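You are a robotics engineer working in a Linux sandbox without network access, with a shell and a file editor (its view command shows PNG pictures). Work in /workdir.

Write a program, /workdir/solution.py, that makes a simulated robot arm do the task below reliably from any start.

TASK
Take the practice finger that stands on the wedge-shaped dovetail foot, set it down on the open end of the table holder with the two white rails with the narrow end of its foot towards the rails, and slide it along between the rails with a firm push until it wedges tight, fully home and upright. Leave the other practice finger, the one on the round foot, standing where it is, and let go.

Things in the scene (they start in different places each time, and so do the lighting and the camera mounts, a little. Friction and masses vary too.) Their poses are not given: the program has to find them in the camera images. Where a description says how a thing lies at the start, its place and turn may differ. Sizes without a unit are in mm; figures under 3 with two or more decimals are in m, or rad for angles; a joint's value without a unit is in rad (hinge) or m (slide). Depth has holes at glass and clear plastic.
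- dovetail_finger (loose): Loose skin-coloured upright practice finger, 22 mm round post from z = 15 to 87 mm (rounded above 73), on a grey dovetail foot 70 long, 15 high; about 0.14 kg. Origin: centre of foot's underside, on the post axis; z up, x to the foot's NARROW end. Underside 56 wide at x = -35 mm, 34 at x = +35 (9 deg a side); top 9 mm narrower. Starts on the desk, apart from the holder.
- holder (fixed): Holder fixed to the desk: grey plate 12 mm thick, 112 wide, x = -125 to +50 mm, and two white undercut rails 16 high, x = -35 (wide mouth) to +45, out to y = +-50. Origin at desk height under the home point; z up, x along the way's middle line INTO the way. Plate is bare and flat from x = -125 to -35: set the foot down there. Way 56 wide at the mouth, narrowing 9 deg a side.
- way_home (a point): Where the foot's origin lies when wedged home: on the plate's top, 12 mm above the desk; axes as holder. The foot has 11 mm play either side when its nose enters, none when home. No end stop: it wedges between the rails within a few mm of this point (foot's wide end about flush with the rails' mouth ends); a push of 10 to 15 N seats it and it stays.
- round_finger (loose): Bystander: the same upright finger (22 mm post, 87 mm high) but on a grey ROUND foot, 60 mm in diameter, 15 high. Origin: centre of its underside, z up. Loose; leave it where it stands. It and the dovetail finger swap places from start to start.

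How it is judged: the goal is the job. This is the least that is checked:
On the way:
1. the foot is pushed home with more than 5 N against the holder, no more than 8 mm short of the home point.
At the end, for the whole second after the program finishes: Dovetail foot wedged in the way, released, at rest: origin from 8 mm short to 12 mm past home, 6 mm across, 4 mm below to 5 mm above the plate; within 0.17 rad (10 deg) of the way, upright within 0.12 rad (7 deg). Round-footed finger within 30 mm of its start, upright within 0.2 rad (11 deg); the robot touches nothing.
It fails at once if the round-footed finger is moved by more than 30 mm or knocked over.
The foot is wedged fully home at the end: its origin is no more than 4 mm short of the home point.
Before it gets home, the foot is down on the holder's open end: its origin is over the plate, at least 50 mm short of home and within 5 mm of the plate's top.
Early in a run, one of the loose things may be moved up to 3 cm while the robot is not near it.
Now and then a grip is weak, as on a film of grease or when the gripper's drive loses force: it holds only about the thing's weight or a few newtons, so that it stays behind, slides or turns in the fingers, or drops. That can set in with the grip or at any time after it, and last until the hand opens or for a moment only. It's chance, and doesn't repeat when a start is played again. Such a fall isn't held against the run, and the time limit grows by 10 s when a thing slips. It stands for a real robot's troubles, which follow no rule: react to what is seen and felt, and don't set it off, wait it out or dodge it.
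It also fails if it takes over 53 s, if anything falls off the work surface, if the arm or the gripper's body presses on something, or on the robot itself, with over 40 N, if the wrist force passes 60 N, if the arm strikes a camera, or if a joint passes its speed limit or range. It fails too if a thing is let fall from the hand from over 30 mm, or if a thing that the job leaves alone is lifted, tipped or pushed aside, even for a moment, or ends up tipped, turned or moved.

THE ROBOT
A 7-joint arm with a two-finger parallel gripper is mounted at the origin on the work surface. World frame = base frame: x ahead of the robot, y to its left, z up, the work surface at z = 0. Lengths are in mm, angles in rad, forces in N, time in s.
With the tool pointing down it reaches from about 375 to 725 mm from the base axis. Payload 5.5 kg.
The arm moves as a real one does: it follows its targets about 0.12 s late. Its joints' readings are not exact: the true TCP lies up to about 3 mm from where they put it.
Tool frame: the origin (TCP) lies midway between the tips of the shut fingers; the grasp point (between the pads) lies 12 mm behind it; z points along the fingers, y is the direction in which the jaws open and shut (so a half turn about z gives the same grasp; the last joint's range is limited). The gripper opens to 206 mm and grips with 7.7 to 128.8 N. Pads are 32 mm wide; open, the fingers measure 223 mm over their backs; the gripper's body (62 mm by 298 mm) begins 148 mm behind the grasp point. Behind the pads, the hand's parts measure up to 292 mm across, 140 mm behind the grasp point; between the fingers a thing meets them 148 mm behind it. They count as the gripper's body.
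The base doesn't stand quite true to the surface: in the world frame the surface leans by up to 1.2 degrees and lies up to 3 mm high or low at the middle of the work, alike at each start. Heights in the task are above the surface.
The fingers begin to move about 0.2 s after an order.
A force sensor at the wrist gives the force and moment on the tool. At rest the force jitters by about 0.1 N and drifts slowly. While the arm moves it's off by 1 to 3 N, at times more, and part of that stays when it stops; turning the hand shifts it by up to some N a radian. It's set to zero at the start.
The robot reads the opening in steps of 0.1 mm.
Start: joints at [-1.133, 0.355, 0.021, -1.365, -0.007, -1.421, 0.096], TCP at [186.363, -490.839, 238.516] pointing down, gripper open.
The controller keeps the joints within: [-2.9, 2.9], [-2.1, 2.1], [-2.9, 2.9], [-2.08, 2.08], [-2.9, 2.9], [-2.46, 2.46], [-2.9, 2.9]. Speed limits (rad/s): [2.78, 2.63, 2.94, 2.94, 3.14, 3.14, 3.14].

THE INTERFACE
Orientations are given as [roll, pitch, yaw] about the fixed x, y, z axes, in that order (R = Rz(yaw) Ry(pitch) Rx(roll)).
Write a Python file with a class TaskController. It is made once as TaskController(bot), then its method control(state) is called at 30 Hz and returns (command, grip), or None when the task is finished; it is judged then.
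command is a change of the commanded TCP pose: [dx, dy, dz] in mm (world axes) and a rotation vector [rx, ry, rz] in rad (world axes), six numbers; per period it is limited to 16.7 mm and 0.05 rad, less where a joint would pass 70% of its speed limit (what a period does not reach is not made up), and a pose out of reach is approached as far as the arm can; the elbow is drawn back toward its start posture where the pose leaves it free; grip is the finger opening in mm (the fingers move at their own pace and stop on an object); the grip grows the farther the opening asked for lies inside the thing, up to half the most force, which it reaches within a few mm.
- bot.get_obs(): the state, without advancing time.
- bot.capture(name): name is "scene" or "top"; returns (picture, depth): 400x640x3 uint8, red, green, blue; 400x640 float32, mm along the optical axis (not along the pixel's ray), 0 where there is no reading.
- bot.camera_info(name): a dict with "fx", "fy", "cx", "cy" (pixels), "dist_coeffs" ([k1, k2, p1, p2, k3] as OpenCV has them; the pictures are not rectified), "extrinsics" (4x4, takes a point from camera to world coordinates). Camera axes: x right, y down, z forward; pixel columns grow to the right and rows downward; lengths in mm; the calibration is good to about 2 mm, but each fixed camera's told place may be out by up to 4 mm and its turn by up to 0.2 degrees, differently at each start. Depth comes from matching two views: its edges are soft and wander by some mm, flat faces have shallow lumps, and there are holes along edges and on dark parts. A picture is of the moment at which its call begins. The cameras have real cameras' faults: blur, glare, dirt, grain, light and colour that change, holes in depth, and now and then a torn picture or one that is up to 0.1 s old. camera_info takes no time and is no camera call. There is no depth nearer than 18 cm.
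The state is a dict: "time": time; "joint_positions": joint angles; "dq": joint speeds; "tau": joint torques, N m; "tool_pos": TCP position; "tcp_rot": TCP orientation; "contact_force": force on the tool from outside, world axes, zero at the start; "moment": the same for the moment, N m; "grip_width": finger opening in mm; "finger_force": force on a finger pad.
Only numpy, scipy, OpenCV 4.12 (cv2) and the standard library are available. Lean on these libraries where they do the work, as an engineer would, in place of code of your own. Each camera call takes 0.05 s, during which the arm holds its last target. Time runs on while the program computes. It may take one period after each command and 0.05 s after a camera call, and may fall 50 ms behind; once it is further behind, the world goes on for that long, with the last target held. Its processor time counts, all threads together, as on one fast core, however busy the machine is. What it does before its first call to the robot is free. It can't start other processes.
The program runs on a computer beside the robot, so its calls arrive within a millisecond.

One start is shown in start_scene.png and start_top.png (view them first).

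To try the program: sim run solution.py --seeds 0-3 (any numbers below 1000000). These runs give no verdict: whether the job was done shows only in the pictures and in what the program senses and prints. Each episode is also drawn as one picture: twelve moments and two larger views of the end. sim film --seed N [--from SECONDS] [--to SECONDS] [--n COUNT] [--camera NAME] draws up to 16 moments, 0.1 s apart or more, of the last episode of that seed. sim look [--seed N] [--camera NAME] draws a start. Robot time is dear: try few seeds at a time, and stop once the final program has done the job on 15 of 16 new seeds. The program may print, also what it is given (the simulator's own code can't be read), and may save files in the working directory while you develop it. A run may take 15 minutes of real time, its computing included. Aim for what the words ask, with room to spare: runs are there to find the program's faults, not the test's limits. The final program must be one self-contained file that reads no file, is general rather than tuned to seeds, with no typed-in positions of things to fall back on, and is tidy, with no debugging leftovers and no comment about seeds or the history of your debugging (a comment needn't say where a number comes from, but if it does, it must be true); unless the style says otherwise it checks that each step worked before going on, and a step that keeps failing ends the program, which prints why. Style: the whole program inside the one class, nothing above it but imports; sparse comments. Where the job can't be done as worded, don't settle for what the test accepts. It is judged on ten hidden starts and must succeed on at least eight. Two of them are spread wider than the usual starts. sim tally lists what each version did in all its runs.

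View /workdir/start_scene.png

View /workdir/start_top.png

```bash
cd /workdir; ls -la; sim --help; sim run --help; sim look --help; sim film --help; python3 -c "import sys;print(sys.version)"; python3 -c "import matplotlib"; nproc
```

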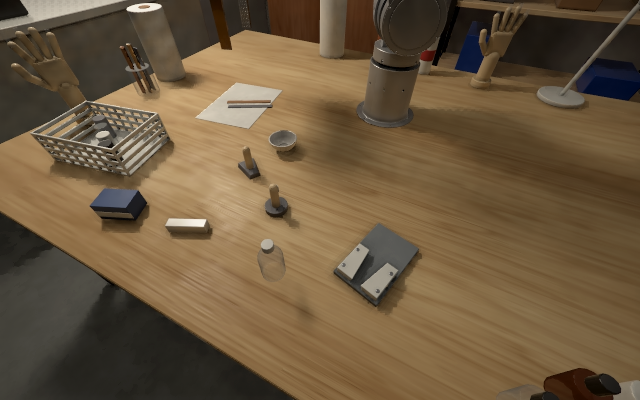

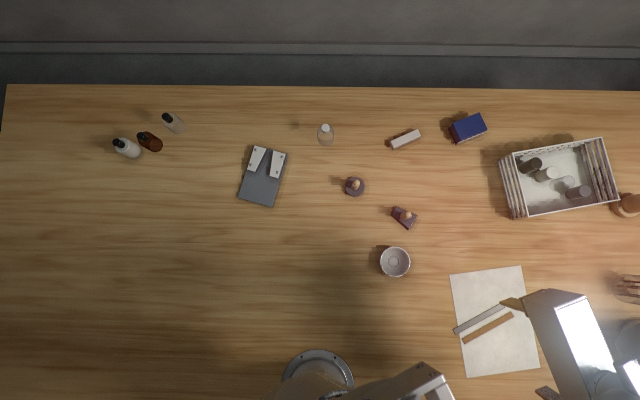

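```text
total 600
drwxr-xr-x  3 agent agent   4096 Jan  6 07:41 .
drwxr-xr-x 23 root  root    4096 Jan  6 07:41 ..
drwxr-xr-x  2 agent agent   4096 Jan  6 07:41 pics
-rw-r--r--  1 agent agent 280962 Jan  1  1970 start_scene.png
-rw-r--r--  1 agent agent 318398 Jan  1  1970 start_top.png
usage: sim [-h] {run,look,film,tally} ...

positional arguments:
  {run,look,film,tally}

options:
  -h, --help            show this help message and exit
usage: sim run [-h] [--seeds SEEDS] [--film] program

positional arguments:
  program

options:
  -h, --help     show this help message and exit
  --seeds SEEDS
  --film
usage: sim look [-h] [--seed SEED] [--camera CAMERA]

options:
  -h, --help       show this help message and exit
  --seed SEED
  --camera CAMERA
usage: sim film [-h] [--seed SEED] [--from START] [--to STOP] [--n N]
                [--camera CAMERA]

options:
  -h, --help       show this help message and exit
  --seed SEED
  --from START
  --to STOP
  --n N
  --camera CAMERA
3.13.15 (main, Aug  5 2026, 12:25:43) [GCC 15.3.0]
4
Traceback (most recent call last):
  File "<string>", line 1, in <module>
    import matplotlib
ModuleNotFoundError: No module named 'matplotlib'
```

```bash
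cd /workdir; mkdir -p data; cat > grab.py <<'E'
import numpy as np, pickle, time, os
class TaskController:
    def __init__(s, bot):
        s.bot=bot
    def control(s, st):
        d={'st':st}
        for c in ('top','scene'):
            d[c]=[s.bot.capture(c) for _ in range(4)]
            d[c+'_info']=s.bot.camera_info(c)
        n=len(os.listdir('data'))
        pickle.dump(d,open('data/d%03d_%d.pkl'%(n,os.getpid()),'wb'))
        print(n,st, d['top_info'], d['scene_info'])
        return None
E
time sim run grab.py --seeds 0-7; ls data pics
```

```text
seed 0: ran (1.7 s)
  peaks (forces smoothed over 0.04 s; joint_speed as a share of its limit): {'wrist_N': 0.03, 'joint_speed': 0.0}
  printed:
    1 {'time': 0.0, 'joint_positions': array([-1.13350923,  0.35516887,  0.02125749, -1.36593247, -0.00733585,
           -1.42151275,  0.09550713]), 'dq': array([-1.67422579e-03, -6.57145995e-04, -1.48204669e-03, -9.42565940e-05,
            6.96856885e-04,  2.65092336e-03,  1.31691434e-04]), 'tau': array([ 4.50649582e-01, -6.30900510e+01, -3.12274798e+00,  2.89489900e+01,
           -2.04622265e+00,  9.80869401e-02,  5.50338414e-02]), 'tool_pos': array([ 186.23431466, -490.44751408,  238.10368464]), 'tcp_rot': array([-3.14154472e+00,  9.52555668e-04, -1.20798721e+00]), 'contact_force': array([0., 0., 0.]), 'moment': array([-0.00301075, -0.00194746, -0.00452864]), 'finger_force': 0.0, 'grip_width': 205.653} {'fx': 384.2166666666667, 'fy': 384.0944444444445, 'cx': 321.66666666666663, 'cy': 199.23888888888888, 'dist_coeffs': array([ 7.630e-03, -4.988e-02, -9.000e-05, -4.700e-04,  3.309e-02]), 'extrinsics': array([[-5.90200201e-03, -9.90828357e-01,  1.34997534e-01,
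             3.91430064e+02],
           [-9.99979168e-01,  6.20078729e-03,  1.79289804e-03,
            -3.01650737e+01],
           [-2.61354522e-03, -1.34984140e-01, -9.90844312e-01,
             1.17200705e+03],
           [ 0.00000000e+00,  0.00000000e+00,  0.00000000e+00,
             1.00000000e+00]])} {'fx': 273.99999999999994, 'fy': 273.99999999999994, 'cx': 319.5, 'cy': 199.5, 'dist_coeffs': array([-0.0076,  0.0103,  0.    ,  0.    ,  0.    ]), 'extrinsics': array([[-4.33192726e-01,  6.69875901e-01, -6.03001110e-01,
             9.72819496e+02],
           [ 9.01153796e-01,  3.34014124e-01, -2.76326618e-01,
             1.87831655e+02],
           [ 1.63063454e-02, -6.63099420e-01, -7.48353701e-01,
             5.77861722e+02],
           [ 0.00000000e+00,  0.00000000e+00,  0.00000000e+00,
             1.00000000e+00]])}
seed 1: ran (1.7 s)
  peaks (forces smoothed over 0.04 s; joint_speed as a share of its limit): {'wrist_N': 0.03, 'joint_speed': 0.0}
  printed:
    2 {'time': 0.0, 'joint_positions': array([-1.13350476,  0.35517296,  0.02125127, -1.36593692, -0.00733459,
           -1.42150095,  0.09549831]), 'dq': array([-1.42991538e-03, -3.66850194e-05,  1.70545715e-03,  1.35107183e-03,
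            9.06574590e-04,  1.38276158e-03,  6.10340064e-04]), 'tau': array([ 4.58711314e-01, -6.30300641e+01, -3.09391007e+00,  2.90203978e+01,
           -1.99278705e+00,  1.21126129e-01,  5.40946072e-02]), 'tool_pos': array([ 186.23499859, -490.44958355,  238.10015736]), 'tcp_rot': array([-3.14154523e+00,  9.49263616e-04, -1.20797992e+00]), 'contact_force': array([0., 0., 0.]), 'moment': array([ 0.00446891, -0.01022465,  0.00302507]), 'finger_force': 0.0, 'grip_width': 205.653} {'fx': 384.2166666666667, 'fy': 384.0944444444445, 'cx': 321.66666666666663, 'cy': 199.23888888888888, 'dist_coeffs': array([ 7.630e-03, -4.988e-02, -9.000e-05, -4.700e-04,  3.309e-02]), 'extrinsics': array([[-2.00849925e-02, -9.89436945e-01,  1.43565748e-01,
             3.76718181e+02],
           [-9.99773590e-01,  2.08854135e-02,  4.07029292e-03,
            -2.04544417e+01],
           [-7.02572822e-03, -1.43451492e-01, -9.89632411e-01,
             1.19490963e+03],
           [ 0.00000000e+00,  0.00000000e+00,  0.00000000e+00,
             1.00000000e+00]])} {'fx': 273.99999999999994, 'fy': 273.99999999999994, 'cx': 319.5, 'cy': 199.5, 'dist_coeffs': array([-0.0076,  0.0103,  0.    ,  0.    ,  0.    ]), 'extrinsics': array([[-3.73872787e-01,  6.77323092e-01, -6.33602848e-01,
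             9.74233589e+02],
           [ 9.27347845e-01,  2.84525792e-01, -2.43045363e-01,
             1.66005198e+02],
           [ 1.56561155e-02, -6.78438283e-01, -7.34490560e-01,
             5.41276153e+02],
           [ 0.00000000e+00,  0.00000000e+00,  0.00000000e+00,
             1.00000000e+00]])}
seed 2: ran (1.7 s)
  peaks (forces smoothed over 0.04 s; joint_speed as a share of its limit): {'wrist_N': 0.03, 'joint_speed': 0.0}
  printed:
    3 {'time': 0.0, 'joint_positions': array([-1.13349876,  0.35517312,  0.02125414, -1.36593289, -0.00733944,
           -1.42149737,  0.09550128]), 'dq': array([ 1.03795402e-03,  6.29907258e-04,  9.02829389e-04, -1.31225521e-03,
            7.00331077e-04,  5.30289208e-04,  9.38978580e-05]), 'tau': array([ 4.49567395e-01, -6.30851253e+01, -3.18356530e+00,  2.89483357e+01,
           -2.02978859e+00,  1.02158169e-01, -9.85152295e-03]), 'tool_pos': array([ 186.23912181, -490.45259443,  238.10169648]), 'tcp_rot': array([-3.14154830e+00,  9.41460755e-04, -1.20797351e+00]), 'contact_force': array([0., 0., 0.]), 'moment': array([ 0.00112548,  0.00587169, -0.00319794]), 'finger_force': 0.0, 'grip_width': 205.653} {'fx': 384.2166666666667, 'fy': 384.0944444444445, 'cx': 321.66666666666663, 'cy': 199.23888888888888, 'dist_coeffs': array([ 7.630e-03, -4.988e-02, -9.000e-05, -4.700e-04,  3.309e-02]), 'extrinsics': array([[ 1.51394880e-02, -9.90284246e-01,  1.38231355e-01,
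             3.86437206e+02],
           [-9.99627213e-01, -1.81316789e-02, -2.04126753e-02,
            -2.55698946e+00],
           [ 2.27207173e-02, -1.37870786e-01, -9.90189586e-01,
             1.19793211e+03],
           [ 0.00000000e+00,  0.00000000e+00,  0.00000000e+00,
             1.00000000e+00]])} {'fx': 273.99999999999994, 'fy': 273.99999999999994, 'cx': 319.5, 'cy': 199.5, 'dist_coeffs': array([-0.0076,  0.0103,  0.    ,  0.    ,  0.    ]), 'extrinsics': array([[-4.39368937e-01,  6.60985827e-01, -6.08319548e-01,
             9.92594491e+02],
           [ 8.98285545e-01,  3.18637728e-01, -3.02577393e-01,
             1.92435236e+02],
           [-6.16580965e-03, -6.79387764e-01, -7.33753534e-01,
             5.65355807e+02],
           [ 0.00000000e+00,  0.00000000e+00,  0.00000000e+00,
             1.00000000e+00]])}
seed 3: ran (1.7 s)
  peaks (forces smoothed over 0.04 s; joint_speed as a share of its limit): {'wrist_N': 0.03, 'joint_speed': 0.0}
  printed:
    0 {'time': 0.0, 'joint_positions': array([-1.13350309,  0.35517231,  0.02124968, -1.3659334 , -0.00732858,
           -1.4215033 ,  0.09550269]), 'dq': array([ 0.00016587,  0.00095964, -0.0004281 , -0.00092326, -0.00010909,
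           -0.00090195, -0.00012398]), 'tau': array([  0.51046978, -63.0595088 ,  -3.15224677,  28.89355247,
            -2.03134814,   0.1369761 ,   0.06661414]), 'tool_pos': array([ 186.23779838, -490.44887447,  238.10146678]), 'tcp_rot': array([-3.14153971e+00,  9.47978454e-04, -1.20798503e+00]), 'contact_force': array([0., 0., 0.]), 'moment': array([-0.00297425, -0.00413475, -0.00632275]), 'finger_force': 0.0, 'grip_width': 205.653} {'fx': 384.2166666666667, 'fy': 384.0944444444445, 'cx': 321.66666666666663, 'cy': 199.23888888888888, 'dist_coeffs': array([ 7.630e-03, -4.988e-02, -9.000e-05, -4.700e-04,  3.309e-02]), 'extrinsics': array([[ 2.30327480e-02, -9.93785331e-01,  1.08904588e-01,
             3.99716523e+02],
           [-9.99644012e-01, -2.14262836e-02,  1.58985252e-02,
            -1.94853817e+01],
           [-1.34663005e-02, -1.09232006e-01, -9.93925061e-01,
             1.19899808e+03],
           [ 0.00000000e+00,  0.00000000e+00,  0.00000000e+00,
             1.00000000e+00]])} {'fx': 273.99999999999994, 'fy': 273.99999999999994, 'cx': 319.5, 'cy': 199.5, 'dist_coeffs': array([-0.0076,  0.0103,  0.    ,  0.    ,  0.    ]), 'extrinsics': array([[-4.17895591e-01,  6.71203776e-01, -6.12248941e-01,
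             9.91183078e+02],
           [ 9.08482858e-01,  3.12233490e-01, -2.77793348e-01,
             1.76537639e+02],
           [ 4.70867907e-03, -6.72306283e-01, -7.40258124e-01,
             5.66431252e+02],
           [ 0.00000000e+00,  0.00000000e+00,  0.00000000e+00,
             1.00000000e+00]])}
seed 4: ran (1.7 s)
  peaks (forces smoothed over 0.04 s; joint_speed as a share of its limit): {'wrist_N': 0.03, 'joint_speed': 0.0}
  printed:
    4 {'time': 0.0, 'joint_positions': array([-1.13350371,  0.35517315,  0.02125288, -1.36592982, -0.00733366,
           -1.4215036 ,  0.09549301]), 'dq': array([-0.00048657, -0.00070713, -0.0008654 ,  0.00029977,  0.00053167,
           -0.00022007, -0.00012831]), 'tau': array([ 4.71094751e-01, -6.31336730e+01, -3.17416795e+00,  2.89593366e+01,
           -2.05863695e+00,  1.81129760e-01, -2.43833526e-02]), 'tool_pos': array([ 186.23781425, -490.45122958,  238.10248557]), 'tcp_rot': array([-3.14154335e+00,  9.45158424e-04, -1.20797225e+00]), 'contact_force': array([0., 0., 0.]), 'moment': array([ 0.01174398, -0.00843501,  0.01261169]), 'finger_force': 0.0, 'grip_width': 205.653} {'fx': 384.2166666666667, 'fy': 384.0944444444445, 'cx': 321.66666666666663, 'cy': 199.23888888888888, 'dist_coeffs': array([ 7.630e-03, -4.988e-02, -9.000e-05, -4.700e-04,  3.309e-02]), 'extrinsics': array([[ 1.29860110e-02, -9.89252921e-01,  1.45636606e-01,
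             3.77423626e+02],
           [-9.99745508e-01, -1.01583682e-02,  2.01426744e-02,
            -3.32868261e+01],
           [-1.84467692e-02, -1.45861116e-01, -9.89133081e-01,
             1.19910290e+03],
           [ 0.00000000e+00,  0.00000000e+00,  0.00000000e+00,
             1.00000000e+00]])} {'fx': 273.99999999999994, 'fy': 273.99999999999994, 'cx': 319.5, 'cy': 199.5, 'dist_coeffs': array([-0.0076,  0.0103,  0.    ,  0.    ,  0.    ]), 'extrinsics': array([[-3.97690394e-01,  6.58405045e-01, -6.39018895e-01,
             9.88940031e+02],
           [ 9.17510216e-01,  2.88538847e-01, -2.73715798e-01,
             2.02236099e+02],
           [ 4.16591297e-03, -6.95160507e-01, -7.18842482e-01,
             5.64511430e+02],
           [ 0.00000000e+00,  0.00000000e+00,  0.00000000e+00,
             1.00000000e+00]])}
seed 5: ran (1.7 s)
  peaks (forces smoothed over 0.04 s; joint_speed as a share of its limit): {'wrist_N': 0.03, 'joint_speed': 0.0}
  printed:
    5 {'time': 0.0, 'joint_positions': array([-1.13350275,  0.35516842,  0.02125172, -1.3659402 , -0.00733281,
           -1.42150921,  0.09549166]), 'dq': array([-0.00082298, -0.00144619,  0.00040965, -0.0001203 ,  0.00062733,
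           -0.00199255, -0.00109696]), 'tau': array([  0.49611516, -63.14824281,  -3.11918897,  28.86594083,
            -2.06946173,   0.08726051,   0.07951361]), 'tool_pos': array([ 186.23467282, -490.44414709,  238.10121819]), 'tcp_rot': array([-3.14154407e+00,  9.56408444e-04, -1.20797107e+00]), 'contact_force': array([0., 0., 0.]), 'moment': array([-0.0009925 ,  0.00265661,  0.00425857]), 'finger_force': 0.0, 'grip_width': 205.653} {'fx': 384.2166666666667, 'fy': 384.0944444444445, 'cx': 321.66666666666663, 'cy': 199.23888888888888, 'dist_coeffs': array([ 7.630e-03, -4.988e-02, -9.000e-05, -4.700e-04,  3.309e-02]), 'extrinsics': array([[-1.45573435e-02, -9.91385317e-01,  1.30166191e-01,
             3.85510750e+02],
           [-9.99818205e-01,  1.28291356e-02, -1.41056630e-02,
            -7.91781611e+00],
           [ 1.23142275e-02, -1.30347868e-01, -9.91391846e-01,
             1.18619200e+03],
           [ 0.00000000e+00,  0.00000000e+00,  0.00000000e+00,
             1.00000000e+00]])} {'fx': 273.99999999999994, 'fy': 273.99999999999994, 'cx': 319.5, 'cy': 199.5, 'dist_coeffs': array([-0.0076,  0.0103,  0.    ,  0.    ,  0.    ]), 'extrinsics': array([[-4.43329812e-01,  6.58832158e-01, -6.07781923e-01,
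             9.78008664e+02],
           [ 8.95985252e-01,  3.45283293e-01, -2.79266673e-01,
             1.74425299e+02],
           [ 2.58670791e-02, -6.68370881e-01, -7.43378275e-01,
             5.64430015e+02],
           [ 0.00000000e+00,  0.00000000e+00,  0.00000000e+00,
             1.00000000e+00]])}
seed 6: ran (1.7 s)
  peaks (forces smoothed over 0.04 s; joint_speed as a share of its limit): {'wrist_N': 0.03, 'joint_speed': 0.0}
  printed:
    6 {'time': 0.0, 'joint_positions': array([-1.13350963,  0.35516769,  0.02125156, -1.36593531, -0.00734093,
           -1.42149814,  0.09549938]), 'dq': array([ 1.06621321e-04, -8.37923309e-04, -6.31539191e-04,  4.23346265e-04,
            2.30949510e-04, -3.22143892e-04,  2.99114508e-05]), 'tau': array([ 5.21966592e-01, -6.30331726e+01, -3.12018793e+00,  2.89597511e+01,
           -2.09596844e+00,  1.32906677e-01,  1.22128925e-02]), 'tool_pos': array([ 186.23131741, -490.4542063 ,  238.10388145]), 'tcp_rot': array([-3.14155055e+00,  9.39016878e-04, -1.20798465e+00]), 'contact_force': array([0., 0., 0.]), 'moment': array([0.00516669, 0.00188021, 0.00239634]), 'finger_force': 0.0, 'grip_width': 205.653} {'fx': 384.2166666666667, 'fy': 384.0944444444445, 'cx': 321.66666666666663, 'cy': 199.23888888888888, 'dist_coeffs': array([ 7.630e-03, -4.988e-02, -9.000e-05, -4.700e-04,  3.309e-02]), 'extrinsics': array([[ 1.18768392e-02, -9.92930611e-01,  1.18100564e-01,
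             4.13571859e+02],
           [-9.99925690e-01, -1.14690133e-02,  4.13226006e-03,
            -3.44182459e+01],
           [-2.74855056e-03, -1.18140866e-01, -9.92993042e-01,
             1.18665090e+03],
           [ 0.00000000e+00,  0.00000000e+00,  0.00000000e+00,
             1.00000000e+00]])} {'fx': 273.99999999999994, 'fy': 273.99999999999994, 'cx': 319.5, 'cy': 199.5, 'dist_coeffs': array([-0.0076,  0.0103,  0.    ,  0.    ,  0.    ]), 'extrinsics': array([[-3.98589638e-01,  6.82164089e-01, -6.13007714e-01,
             9.73909890e+02],
           [ 9.17063404e-01,  3.04468235e-01, -2.57475837e-01,
             1.80382543e+02],
           [ 1.10006074e-02, -6.64794141e-01, -7.46945605e-01,
             5.70635961e+02],
           [ 0.00000000e+00,  0.00000000e+00,  0.00000000e+00,
             1.00000000e+00]])}
seed 7: ran (1.7 s)
  peaks (forces smoothed over 0.04 s; joint_speed as a share of its limit): {'wrist_N': 0.03, 'joint_speed': 0.0}
  printed:
    7 {'time': 0.0, 'joint_positions': array([-1.13350799,  0.3551733 ,  0.02125061, -1.36594192, -0.00733362,
           -1.42150776,  0.09549914]), 'dq': array([ 7.21116190e-05,  1.81432211e-04,  1.27264896e-03, -1.05175066e-03,
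            5.06561865e-04,  7.68214562e-04, -7.53948474e-04]), 'tau': array([ 5.73736841e-01, -6.31267206e+01, -3.21995548e+00,  2.90152627e+01,
           -2.06304753e+00,  3.35948614e-02,  5.94427549e-02]), 'tool_pos': array([ 186.2308903 , -490.44479393,  238.09814862]), 'tcp_rot': array([-3.14154565e+00,  9.61441545e-04, -1.20798471e+00]), 'contact_force': array([0., 0., 0.]), 'moment': array([-0.00630684,  0.0042236 ,  0.01144199]), 'finger_force': 0.0, 'grip_width': 205.653} {'fx': 384.2166666666667, 'fy': 384.0944444444445, 'cx': 321.66666666666663, 'cy': 199.23888888888888, 'dist_coeffs': array([ 7.630e-03, -4.988e-02, -9.000e-05, -4.700e-04,  3.309e-02]), 'extrinsics': array([[ 2.84603204e-02, -9.88935646e-01,  1.45589483e-01,
             3.73785003e+02],
           [-9.99442719e-01, -2.56109513e-02,  2.14086714e-02,
            -2.87470403e+01],
           [-1.74431132e-02, -1.46117646e-01, -9.89113427e-01,
             1.17840858e+03],
           [ 0.00000000e+00,  0.00000000e+00,  0.00000000e+00,
             1.00000000e+00]])} {'fx': 273.99999999999994, 'fy': 273.99999999999994, 'cx': 319.5, 'cy': 199.5, 'dist_coeffs': array([-0.0076,  0.0103,  0.    ,  0.    ,  0.    ]), 'extrinsics': array([[-4.16291781e-01,  6.70602988e-01, -6.13997383e-01,
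             9.67071840e+02],
           [ 9.09201420e-01,  3.01571558e-01, -2.87066843e-01,
             1.69176598e+02],
           [-7.34373485e-03, -6.77750860e-01, -7.35254950e-01,
             5.40073243e+02],
           [ 0.00000000e+00,  0.00000000e+00,  0.00000000e+00,
             1.00000000e+00]])}
8 run
data:
d000_871.pkl
d001_867.pkl
d002_866.pkl
d003_868.pkl
d004_2656.pkl
d005_2687.pkl
d006_2689.pkl
d007_2693.pkl

pics:

real	0m20.943s
user	0m0.033s
sys	0m0.020s
```

```bash
cd /workdir; mv data/d000_871.pkl data/s3.pkl; mv data/d001* data/s0.pkl; mv data/d002* data/s1.pkl; mv data/d003* data/s2.pkl; for i in 4 5 6 7; do mv data/d00${i}* data/s$i.pkl; done
cat > v.py <<'E'
import pickle,numpy as np,cv2
T=[];S=[]
for i in range(8):
    d=pickle.load(open(f'data/s{i}.pkl','rb'))
    T.append(d['top'][0][0][...,::-1]);S.append(d['scene'][0][0][...,::-1])
g=lambda L:np.vstack([np.hstack(L[i:i+2]) for i in range(0,8,2)])
cv2.imwrite('t.png',g(T));cv2.imwrite('s.png',g(S))
E
python3 v.py
```

View /workdir/t.png

View /workdir/s.png

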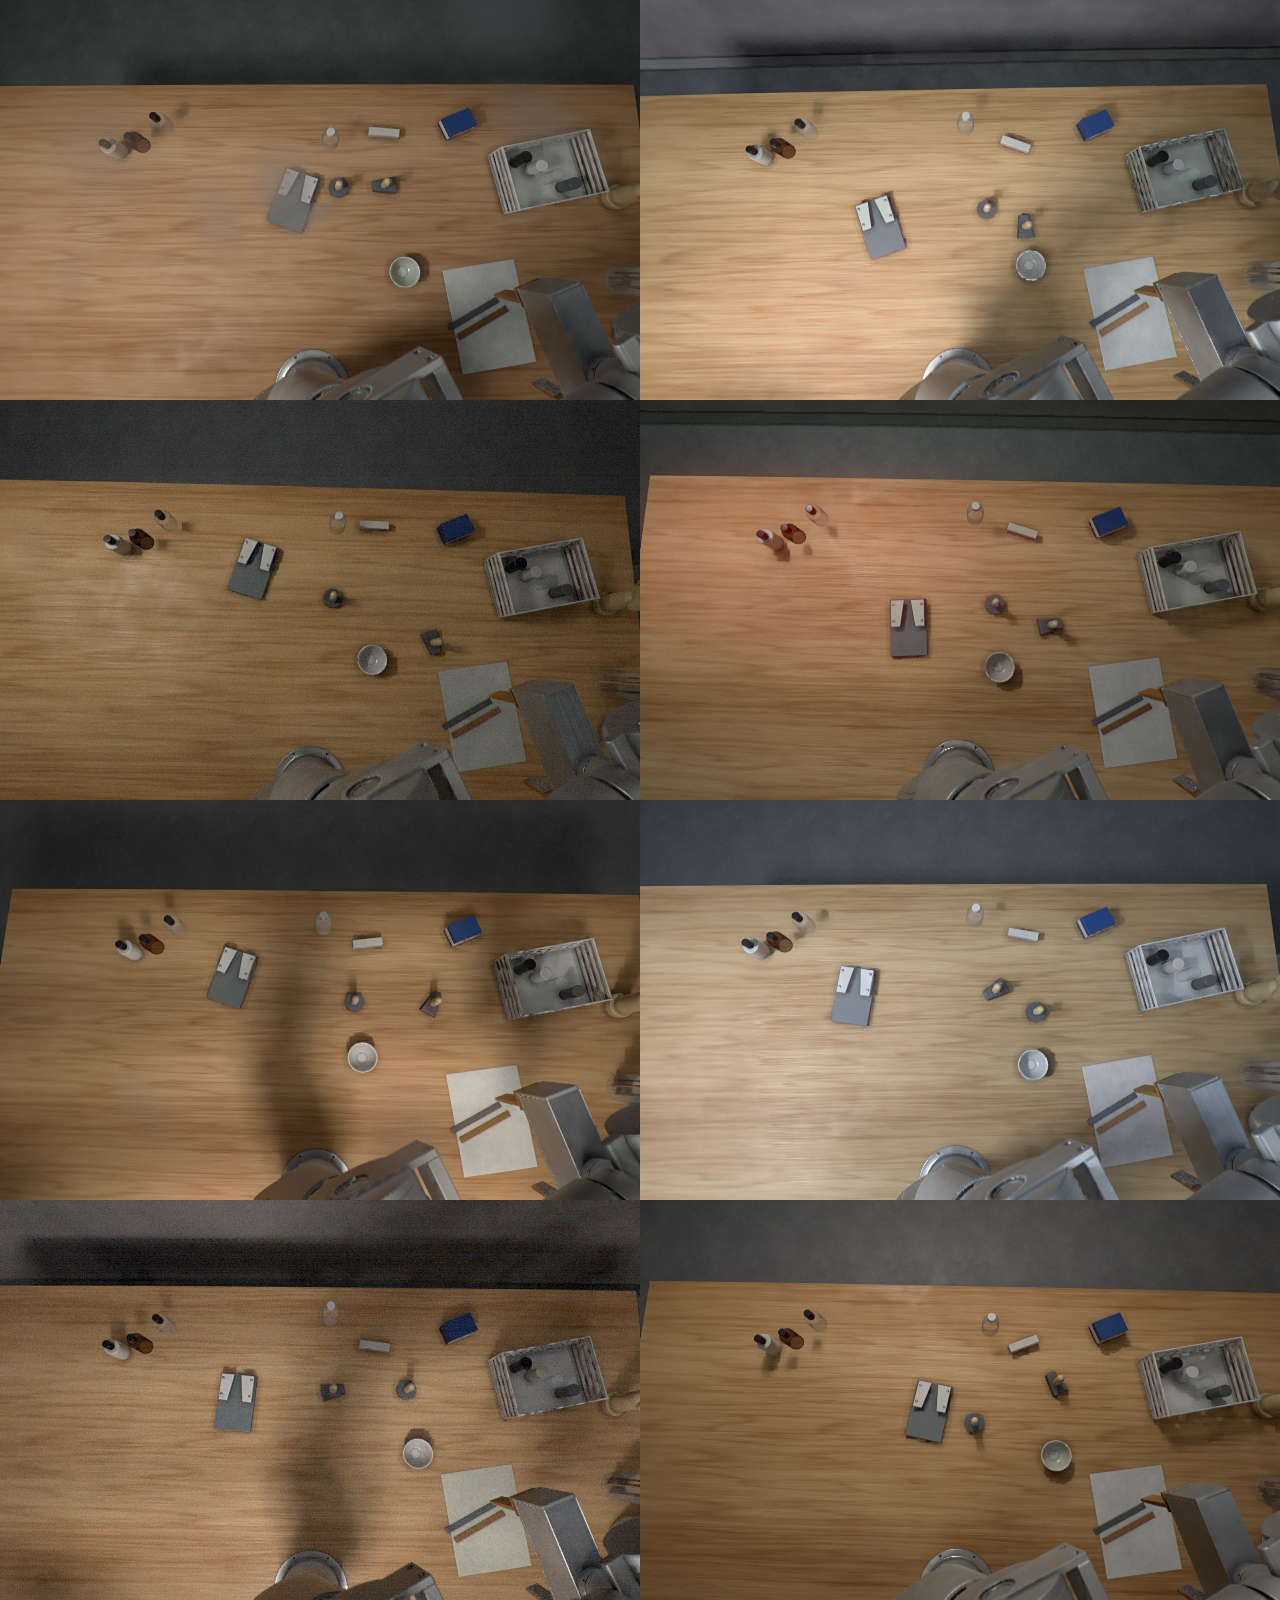

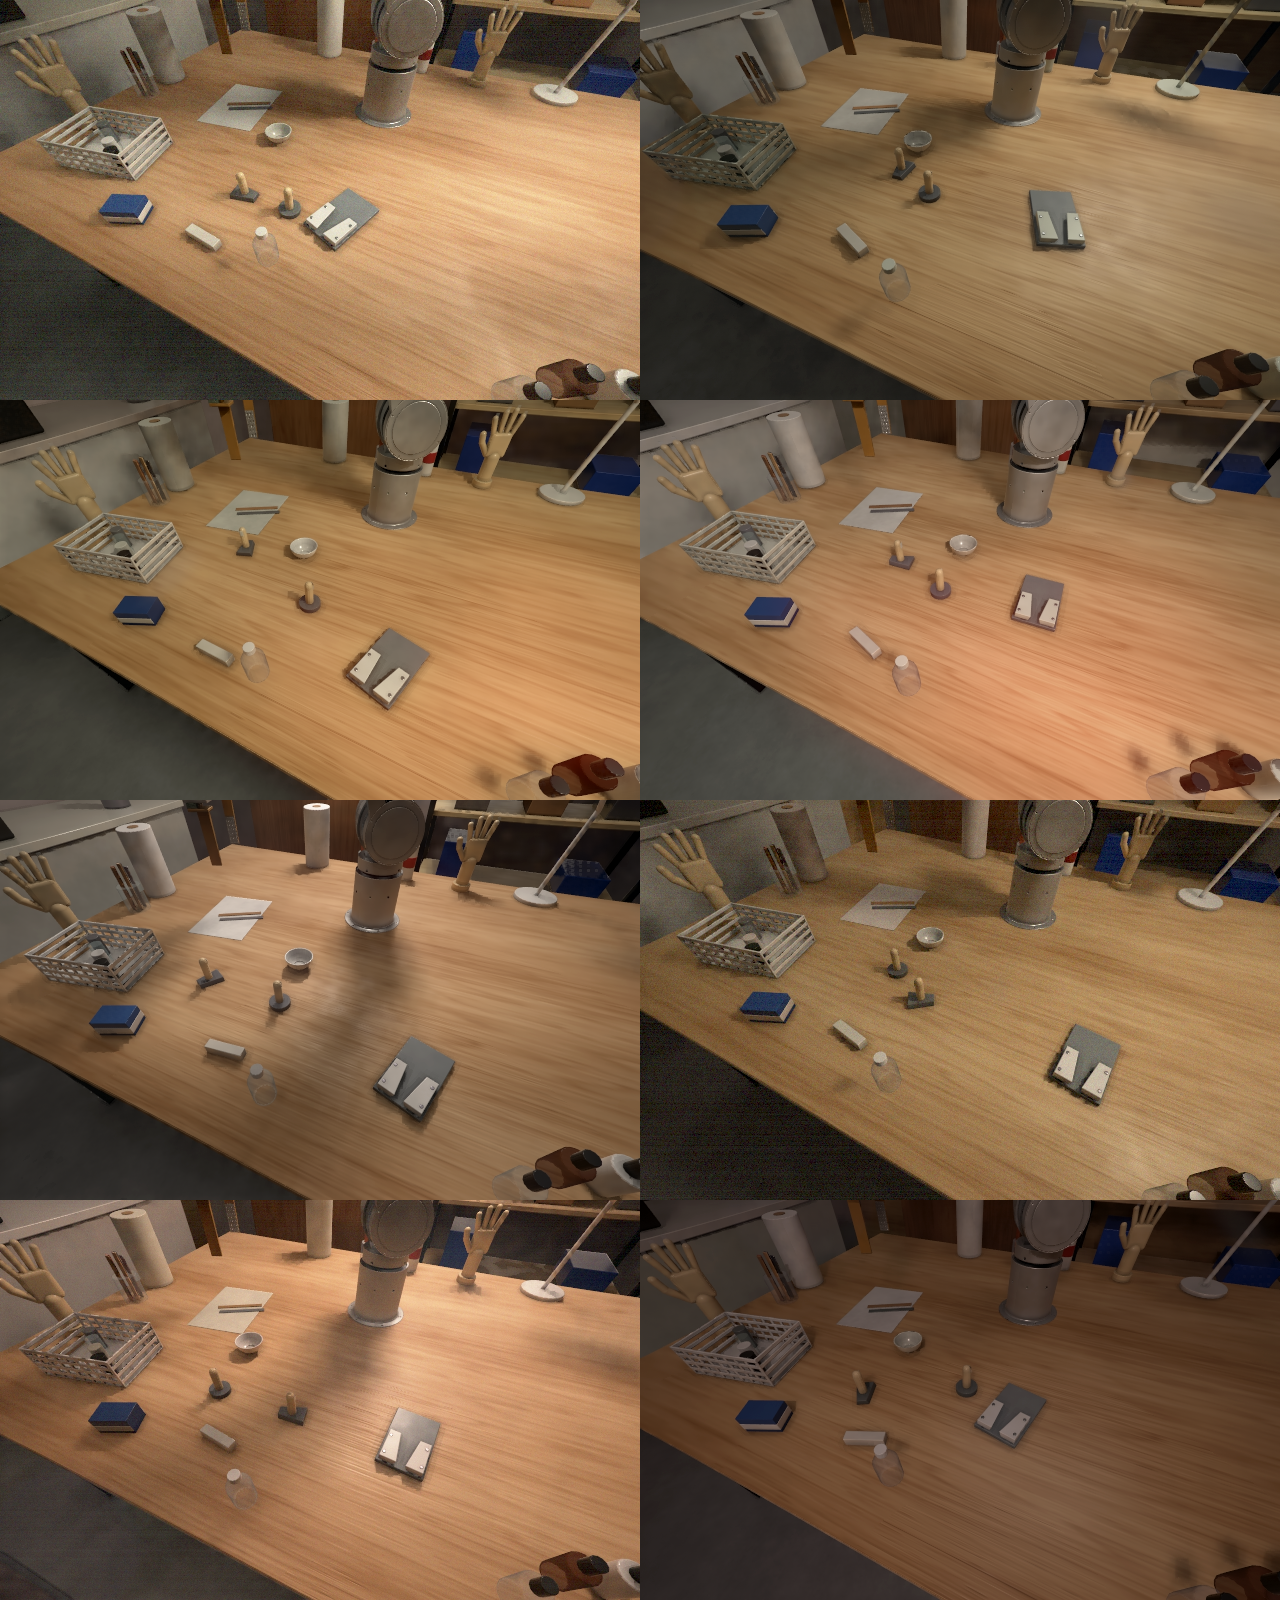

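```bash
cd /workdir; cat > u.py <<'E'
import pickle,numpy as np,cv2
def load(i): return pickle.load(open(f'data/s{i}.pkl','rb'))
def KD(inf): return np.array([[inf['fx'],0,inf['cx']],[0,inf['fy'],inf['cy']],[0,0,1]]),np.array(inf['dist_coeffs'])
def cloud(dep,inf):
    K,D=KD(inf);u,v=np.meshgrid(np.arange(640.),np.arange(400.))
    n=cv2.undistortPoints(np.stack([u,v],-1).reshape(-1,1,2),K,D).reshape(400,640,2)
    P=np.concatenate([n,np.ones((400,640,1))],-1)*dep[...,None]
    E=inf['extrinsics'];return P@E[:3,:3].T+E[:3,3]
def plane(P,ok):
    m=ok&(P[...,0]>200)&(P[...,0]<800)&(abs(P[...,1])<450)&(abs(P[...,2])<30)
    Q=P[m];A=np.c_[Q[:,:2]-[500,0],np.ones(len(Q))];w=np.ones(len(Q),bool)
    for t in(10,5,3,3):
        c=np.linalg.lstsq(A[w],Q[w,2],rcond=None)[0];r=Q[:,2]-A@c;w=abs(r)<t
    return c,r[w].std()
E
cat > v.py <<'E'
from u import *
rows=[]
for i in range(8):
    d=load(i);row=[]
    for c in('top','scene'):
        dep=d[c][0][1];P=cloud(dep,d[c+'_info']);pl,s=plane(P,dep>0)
        both=(dep>0)&(d[c][1][1]>0)
        print(i,c,pl.round(4),s.round(2),np.median(abs(dep-d[c][1][1])[both]))
        h=P[...,2]-((P[...,0]-500)*pl[0]+P[...,1]*pl[1]+pl[2])
        im=cv2.applyColorMap(np.clip((h+10)*255/100,0,255).astype(np.uint8),cv2.COLORMAP_TURBO);im[dep==0]=0
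        row.append(cv2.resize(im[110:290,190:470] if c=='top' else im[120:300,190:470],None,fx=3,fy=3,interpolation=0))
    rows.append(np.hstack(row))
cv2.imwrite('t.png',np.vstack([rows[0],rows[2],rows[6]]))
E
python3 v.py
```

View /workdir/t.png

```text
0 top [-0.0136  0.005   2.8793] 1.63 2.9945068
0 scene [-1.770e-02  7.300e-03  8.314e+00] 1.45 2.4503174
1 top [-0.0157  0.0093 -7.4719] 1.62 3.0947266
1 scene [-0.0134  0.0068 -2.6764] 1.41 2.262497
2 top [-1.0800e-02  4.4000e-03  5.2936e+00] 1.63 3.0753174
2 scene [-0.0141  0.0081 -2.5383] 1.45 2.5634766
3 top [-0.0148  0.0028  1.0209] 1.63 3.090088
3 scene [-0.0131  0.0033 -0.8923] 1.45 2.4906616
4 top [-1.4400e-02  4.7000e-03 -6.0616e+00] 1.64 3.151001
4 scene [-0.0158  0.0056 -0.198 ] 1.46 2.4949646
5 top [-0.0145  0.0057  3.1534] 1.64 3.0390015
5 scene [-0.0156  0.0036  1.8971] 1.43 2.3950195
6 top [-1.3900e-02  1.2000e-03  6.3263e+00] 1.63 2.9586182
6 scene [-0.0128  0.0043 -0.8315] 1.45 2.4264526
7 top [-0.0122  0.0034  1.1458] 1.64 3.0734863
7 scene [-0.0167  0.0048  2.0118] 1.4 2.282837
```

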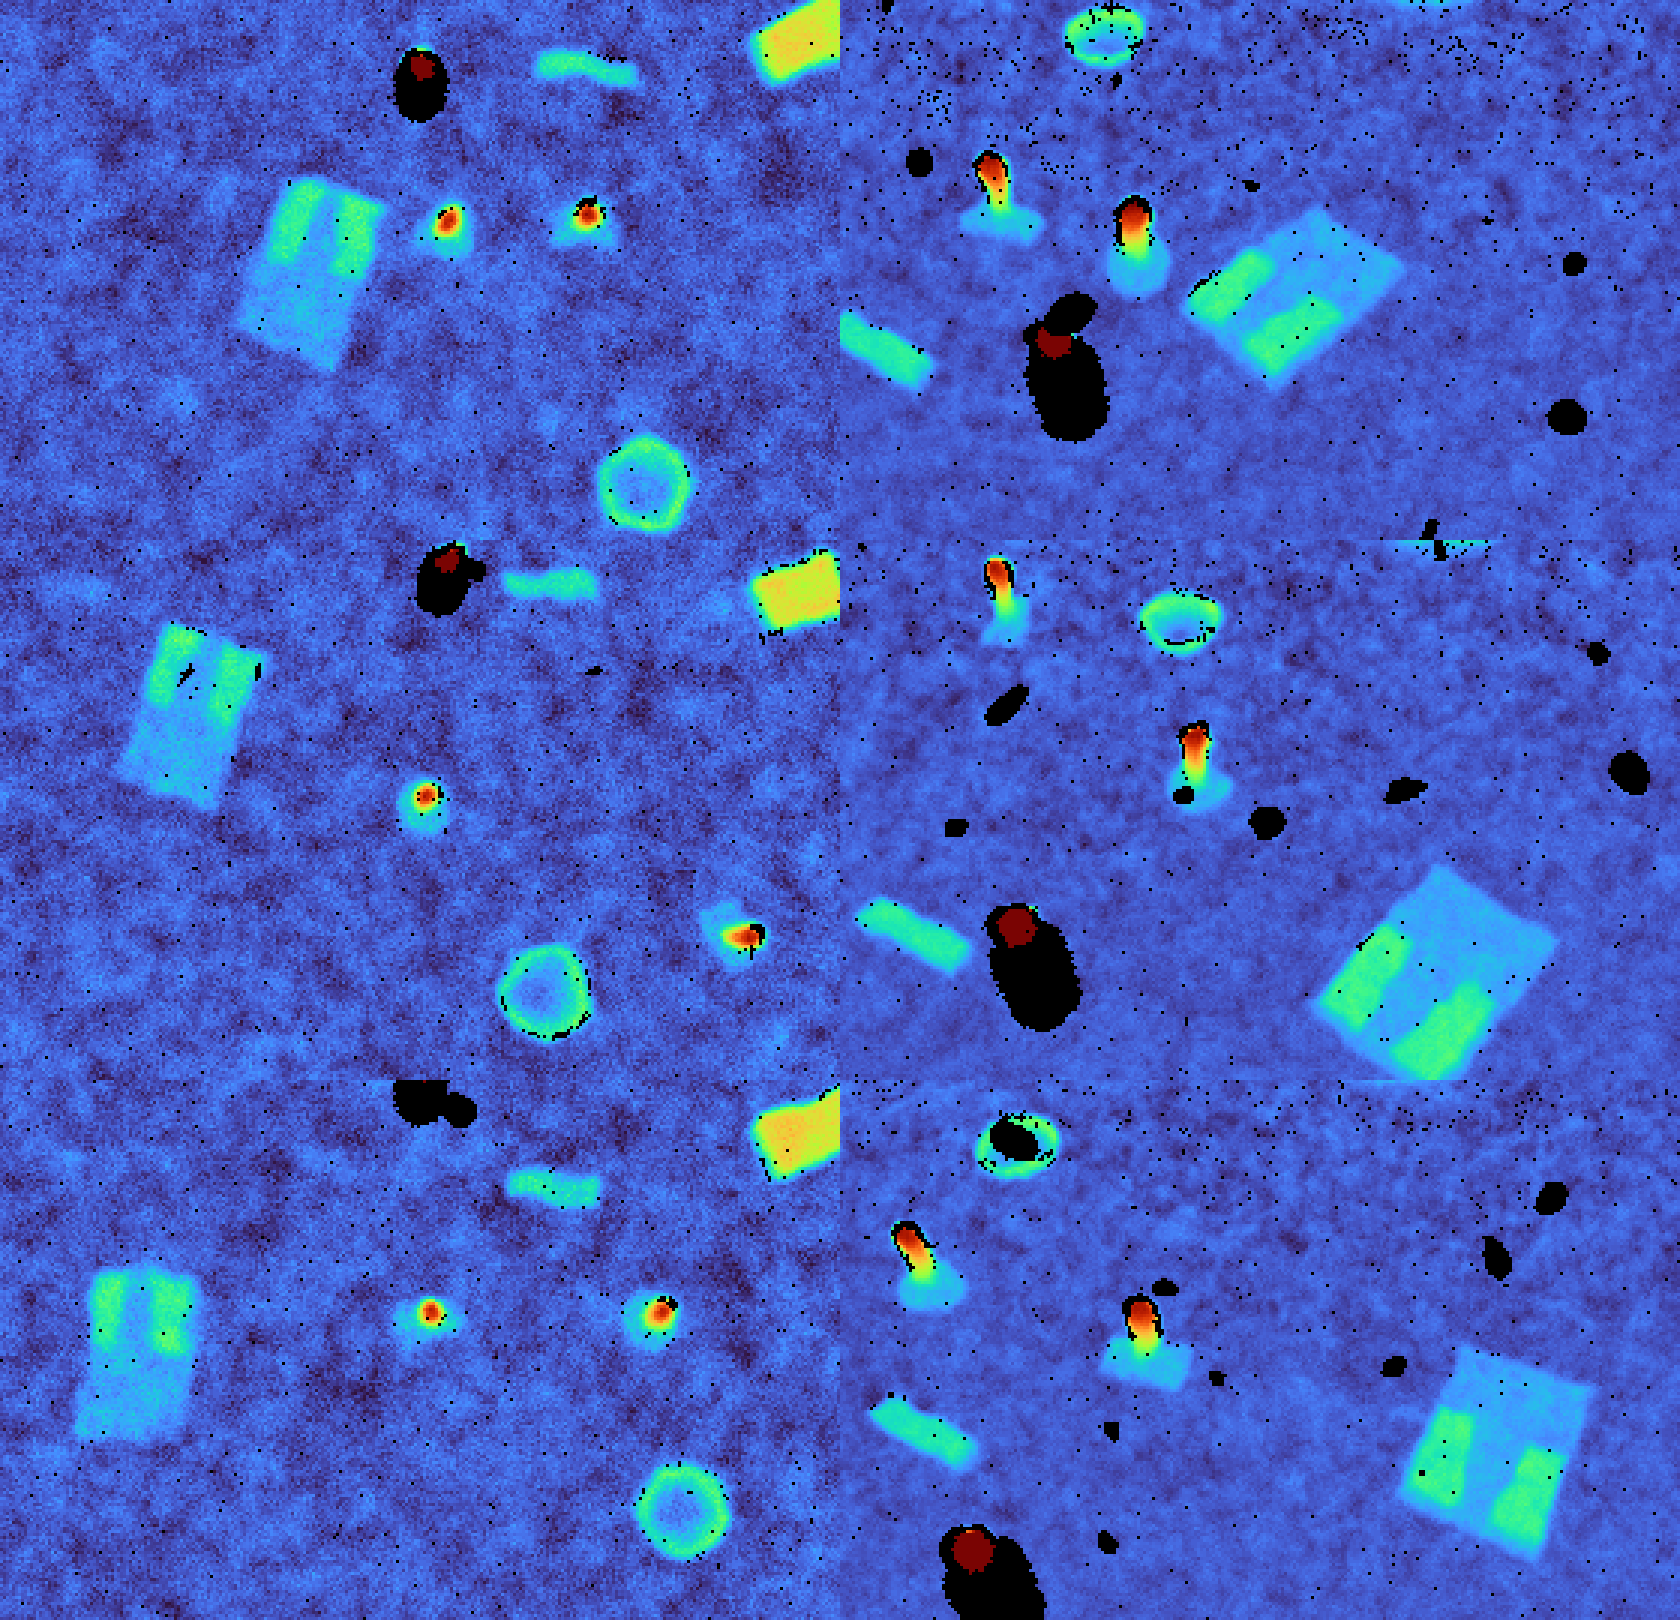

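```bash
cd /workdir; cat > v.py <<'E'
from u import *
from scipy import ndimage as nd
rows=[]
for i in range(8):
    d=load(i);row=[]
    dep=d['top'][0][1];P=cloud(dep,d['top_info']);pl,s=plane(P,dep>0)
    h=P[...,2]-((P[...,0]-500)*pl[0]+P[...,1]*pl[1]+pl[2])
    m=(dep>0)&(h>60)&(h<100)&(P[...,0]>300)&(P[...,0]<720)&(abs(P[...,1])<420)
    L,n=nd.label(m)
    cs=[P[L==k].mean(0) for k in range(1,n+1) if (L==k).sum()>8][:2]
    print(i,np.round(cs))
    for p in cs:
      for c in('top','scene'):
        inf=d[c+'_info'];K,D=KD(inf);E=np.linalg.inv(inf['extrinsics'])
        q=E[:3,:3]@np.r_[p[:2],25]+E[:3,3];u,v=(K@q/q[2])[:2].astype(int)
        im=np.mean([f[0] for f in d[c]],0)[v-25:v+25,u-25:u+25,::-1]
        im=np.clip(im*130/im.mean(),0,255).astype(np.uint8)
        row.append(cv2.resize(im,None,fx=5,fy=5,interpolation=cv2.INTER_CUBIC))
    rows.append(np.hstack(row))
cv2.imwrite('t.png',np.hstack([np.vstack(rows[:4]),np.vstack(rows[4:])]))
rows=[]
E
python3 v.py
```

View /workdir/t.png

```text
0 [[ 592. -213.   75.]
 [ 587.  -79.   73.]]
1 [[ 522.  -96.   64.]
 [ 463. -212.   64.]]
2 [[ 557.  -55.   77.]
 [ 423. -368.   77.]]
3 [[ 516. -103.   72.]
 [ 460. -272.   71.]]
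4 [[ 550. -352.   65.]
 [ 546. -112.   63.]]
5 [[ 565. -129.   74.]
 [ 500. -251.   74.]]
6 [[ 583.  -64.   76.]
 [ 585. -287.   75.]]
7 [[ 603. -289.   71.]
 [ 478.  -44.   73.]]
```

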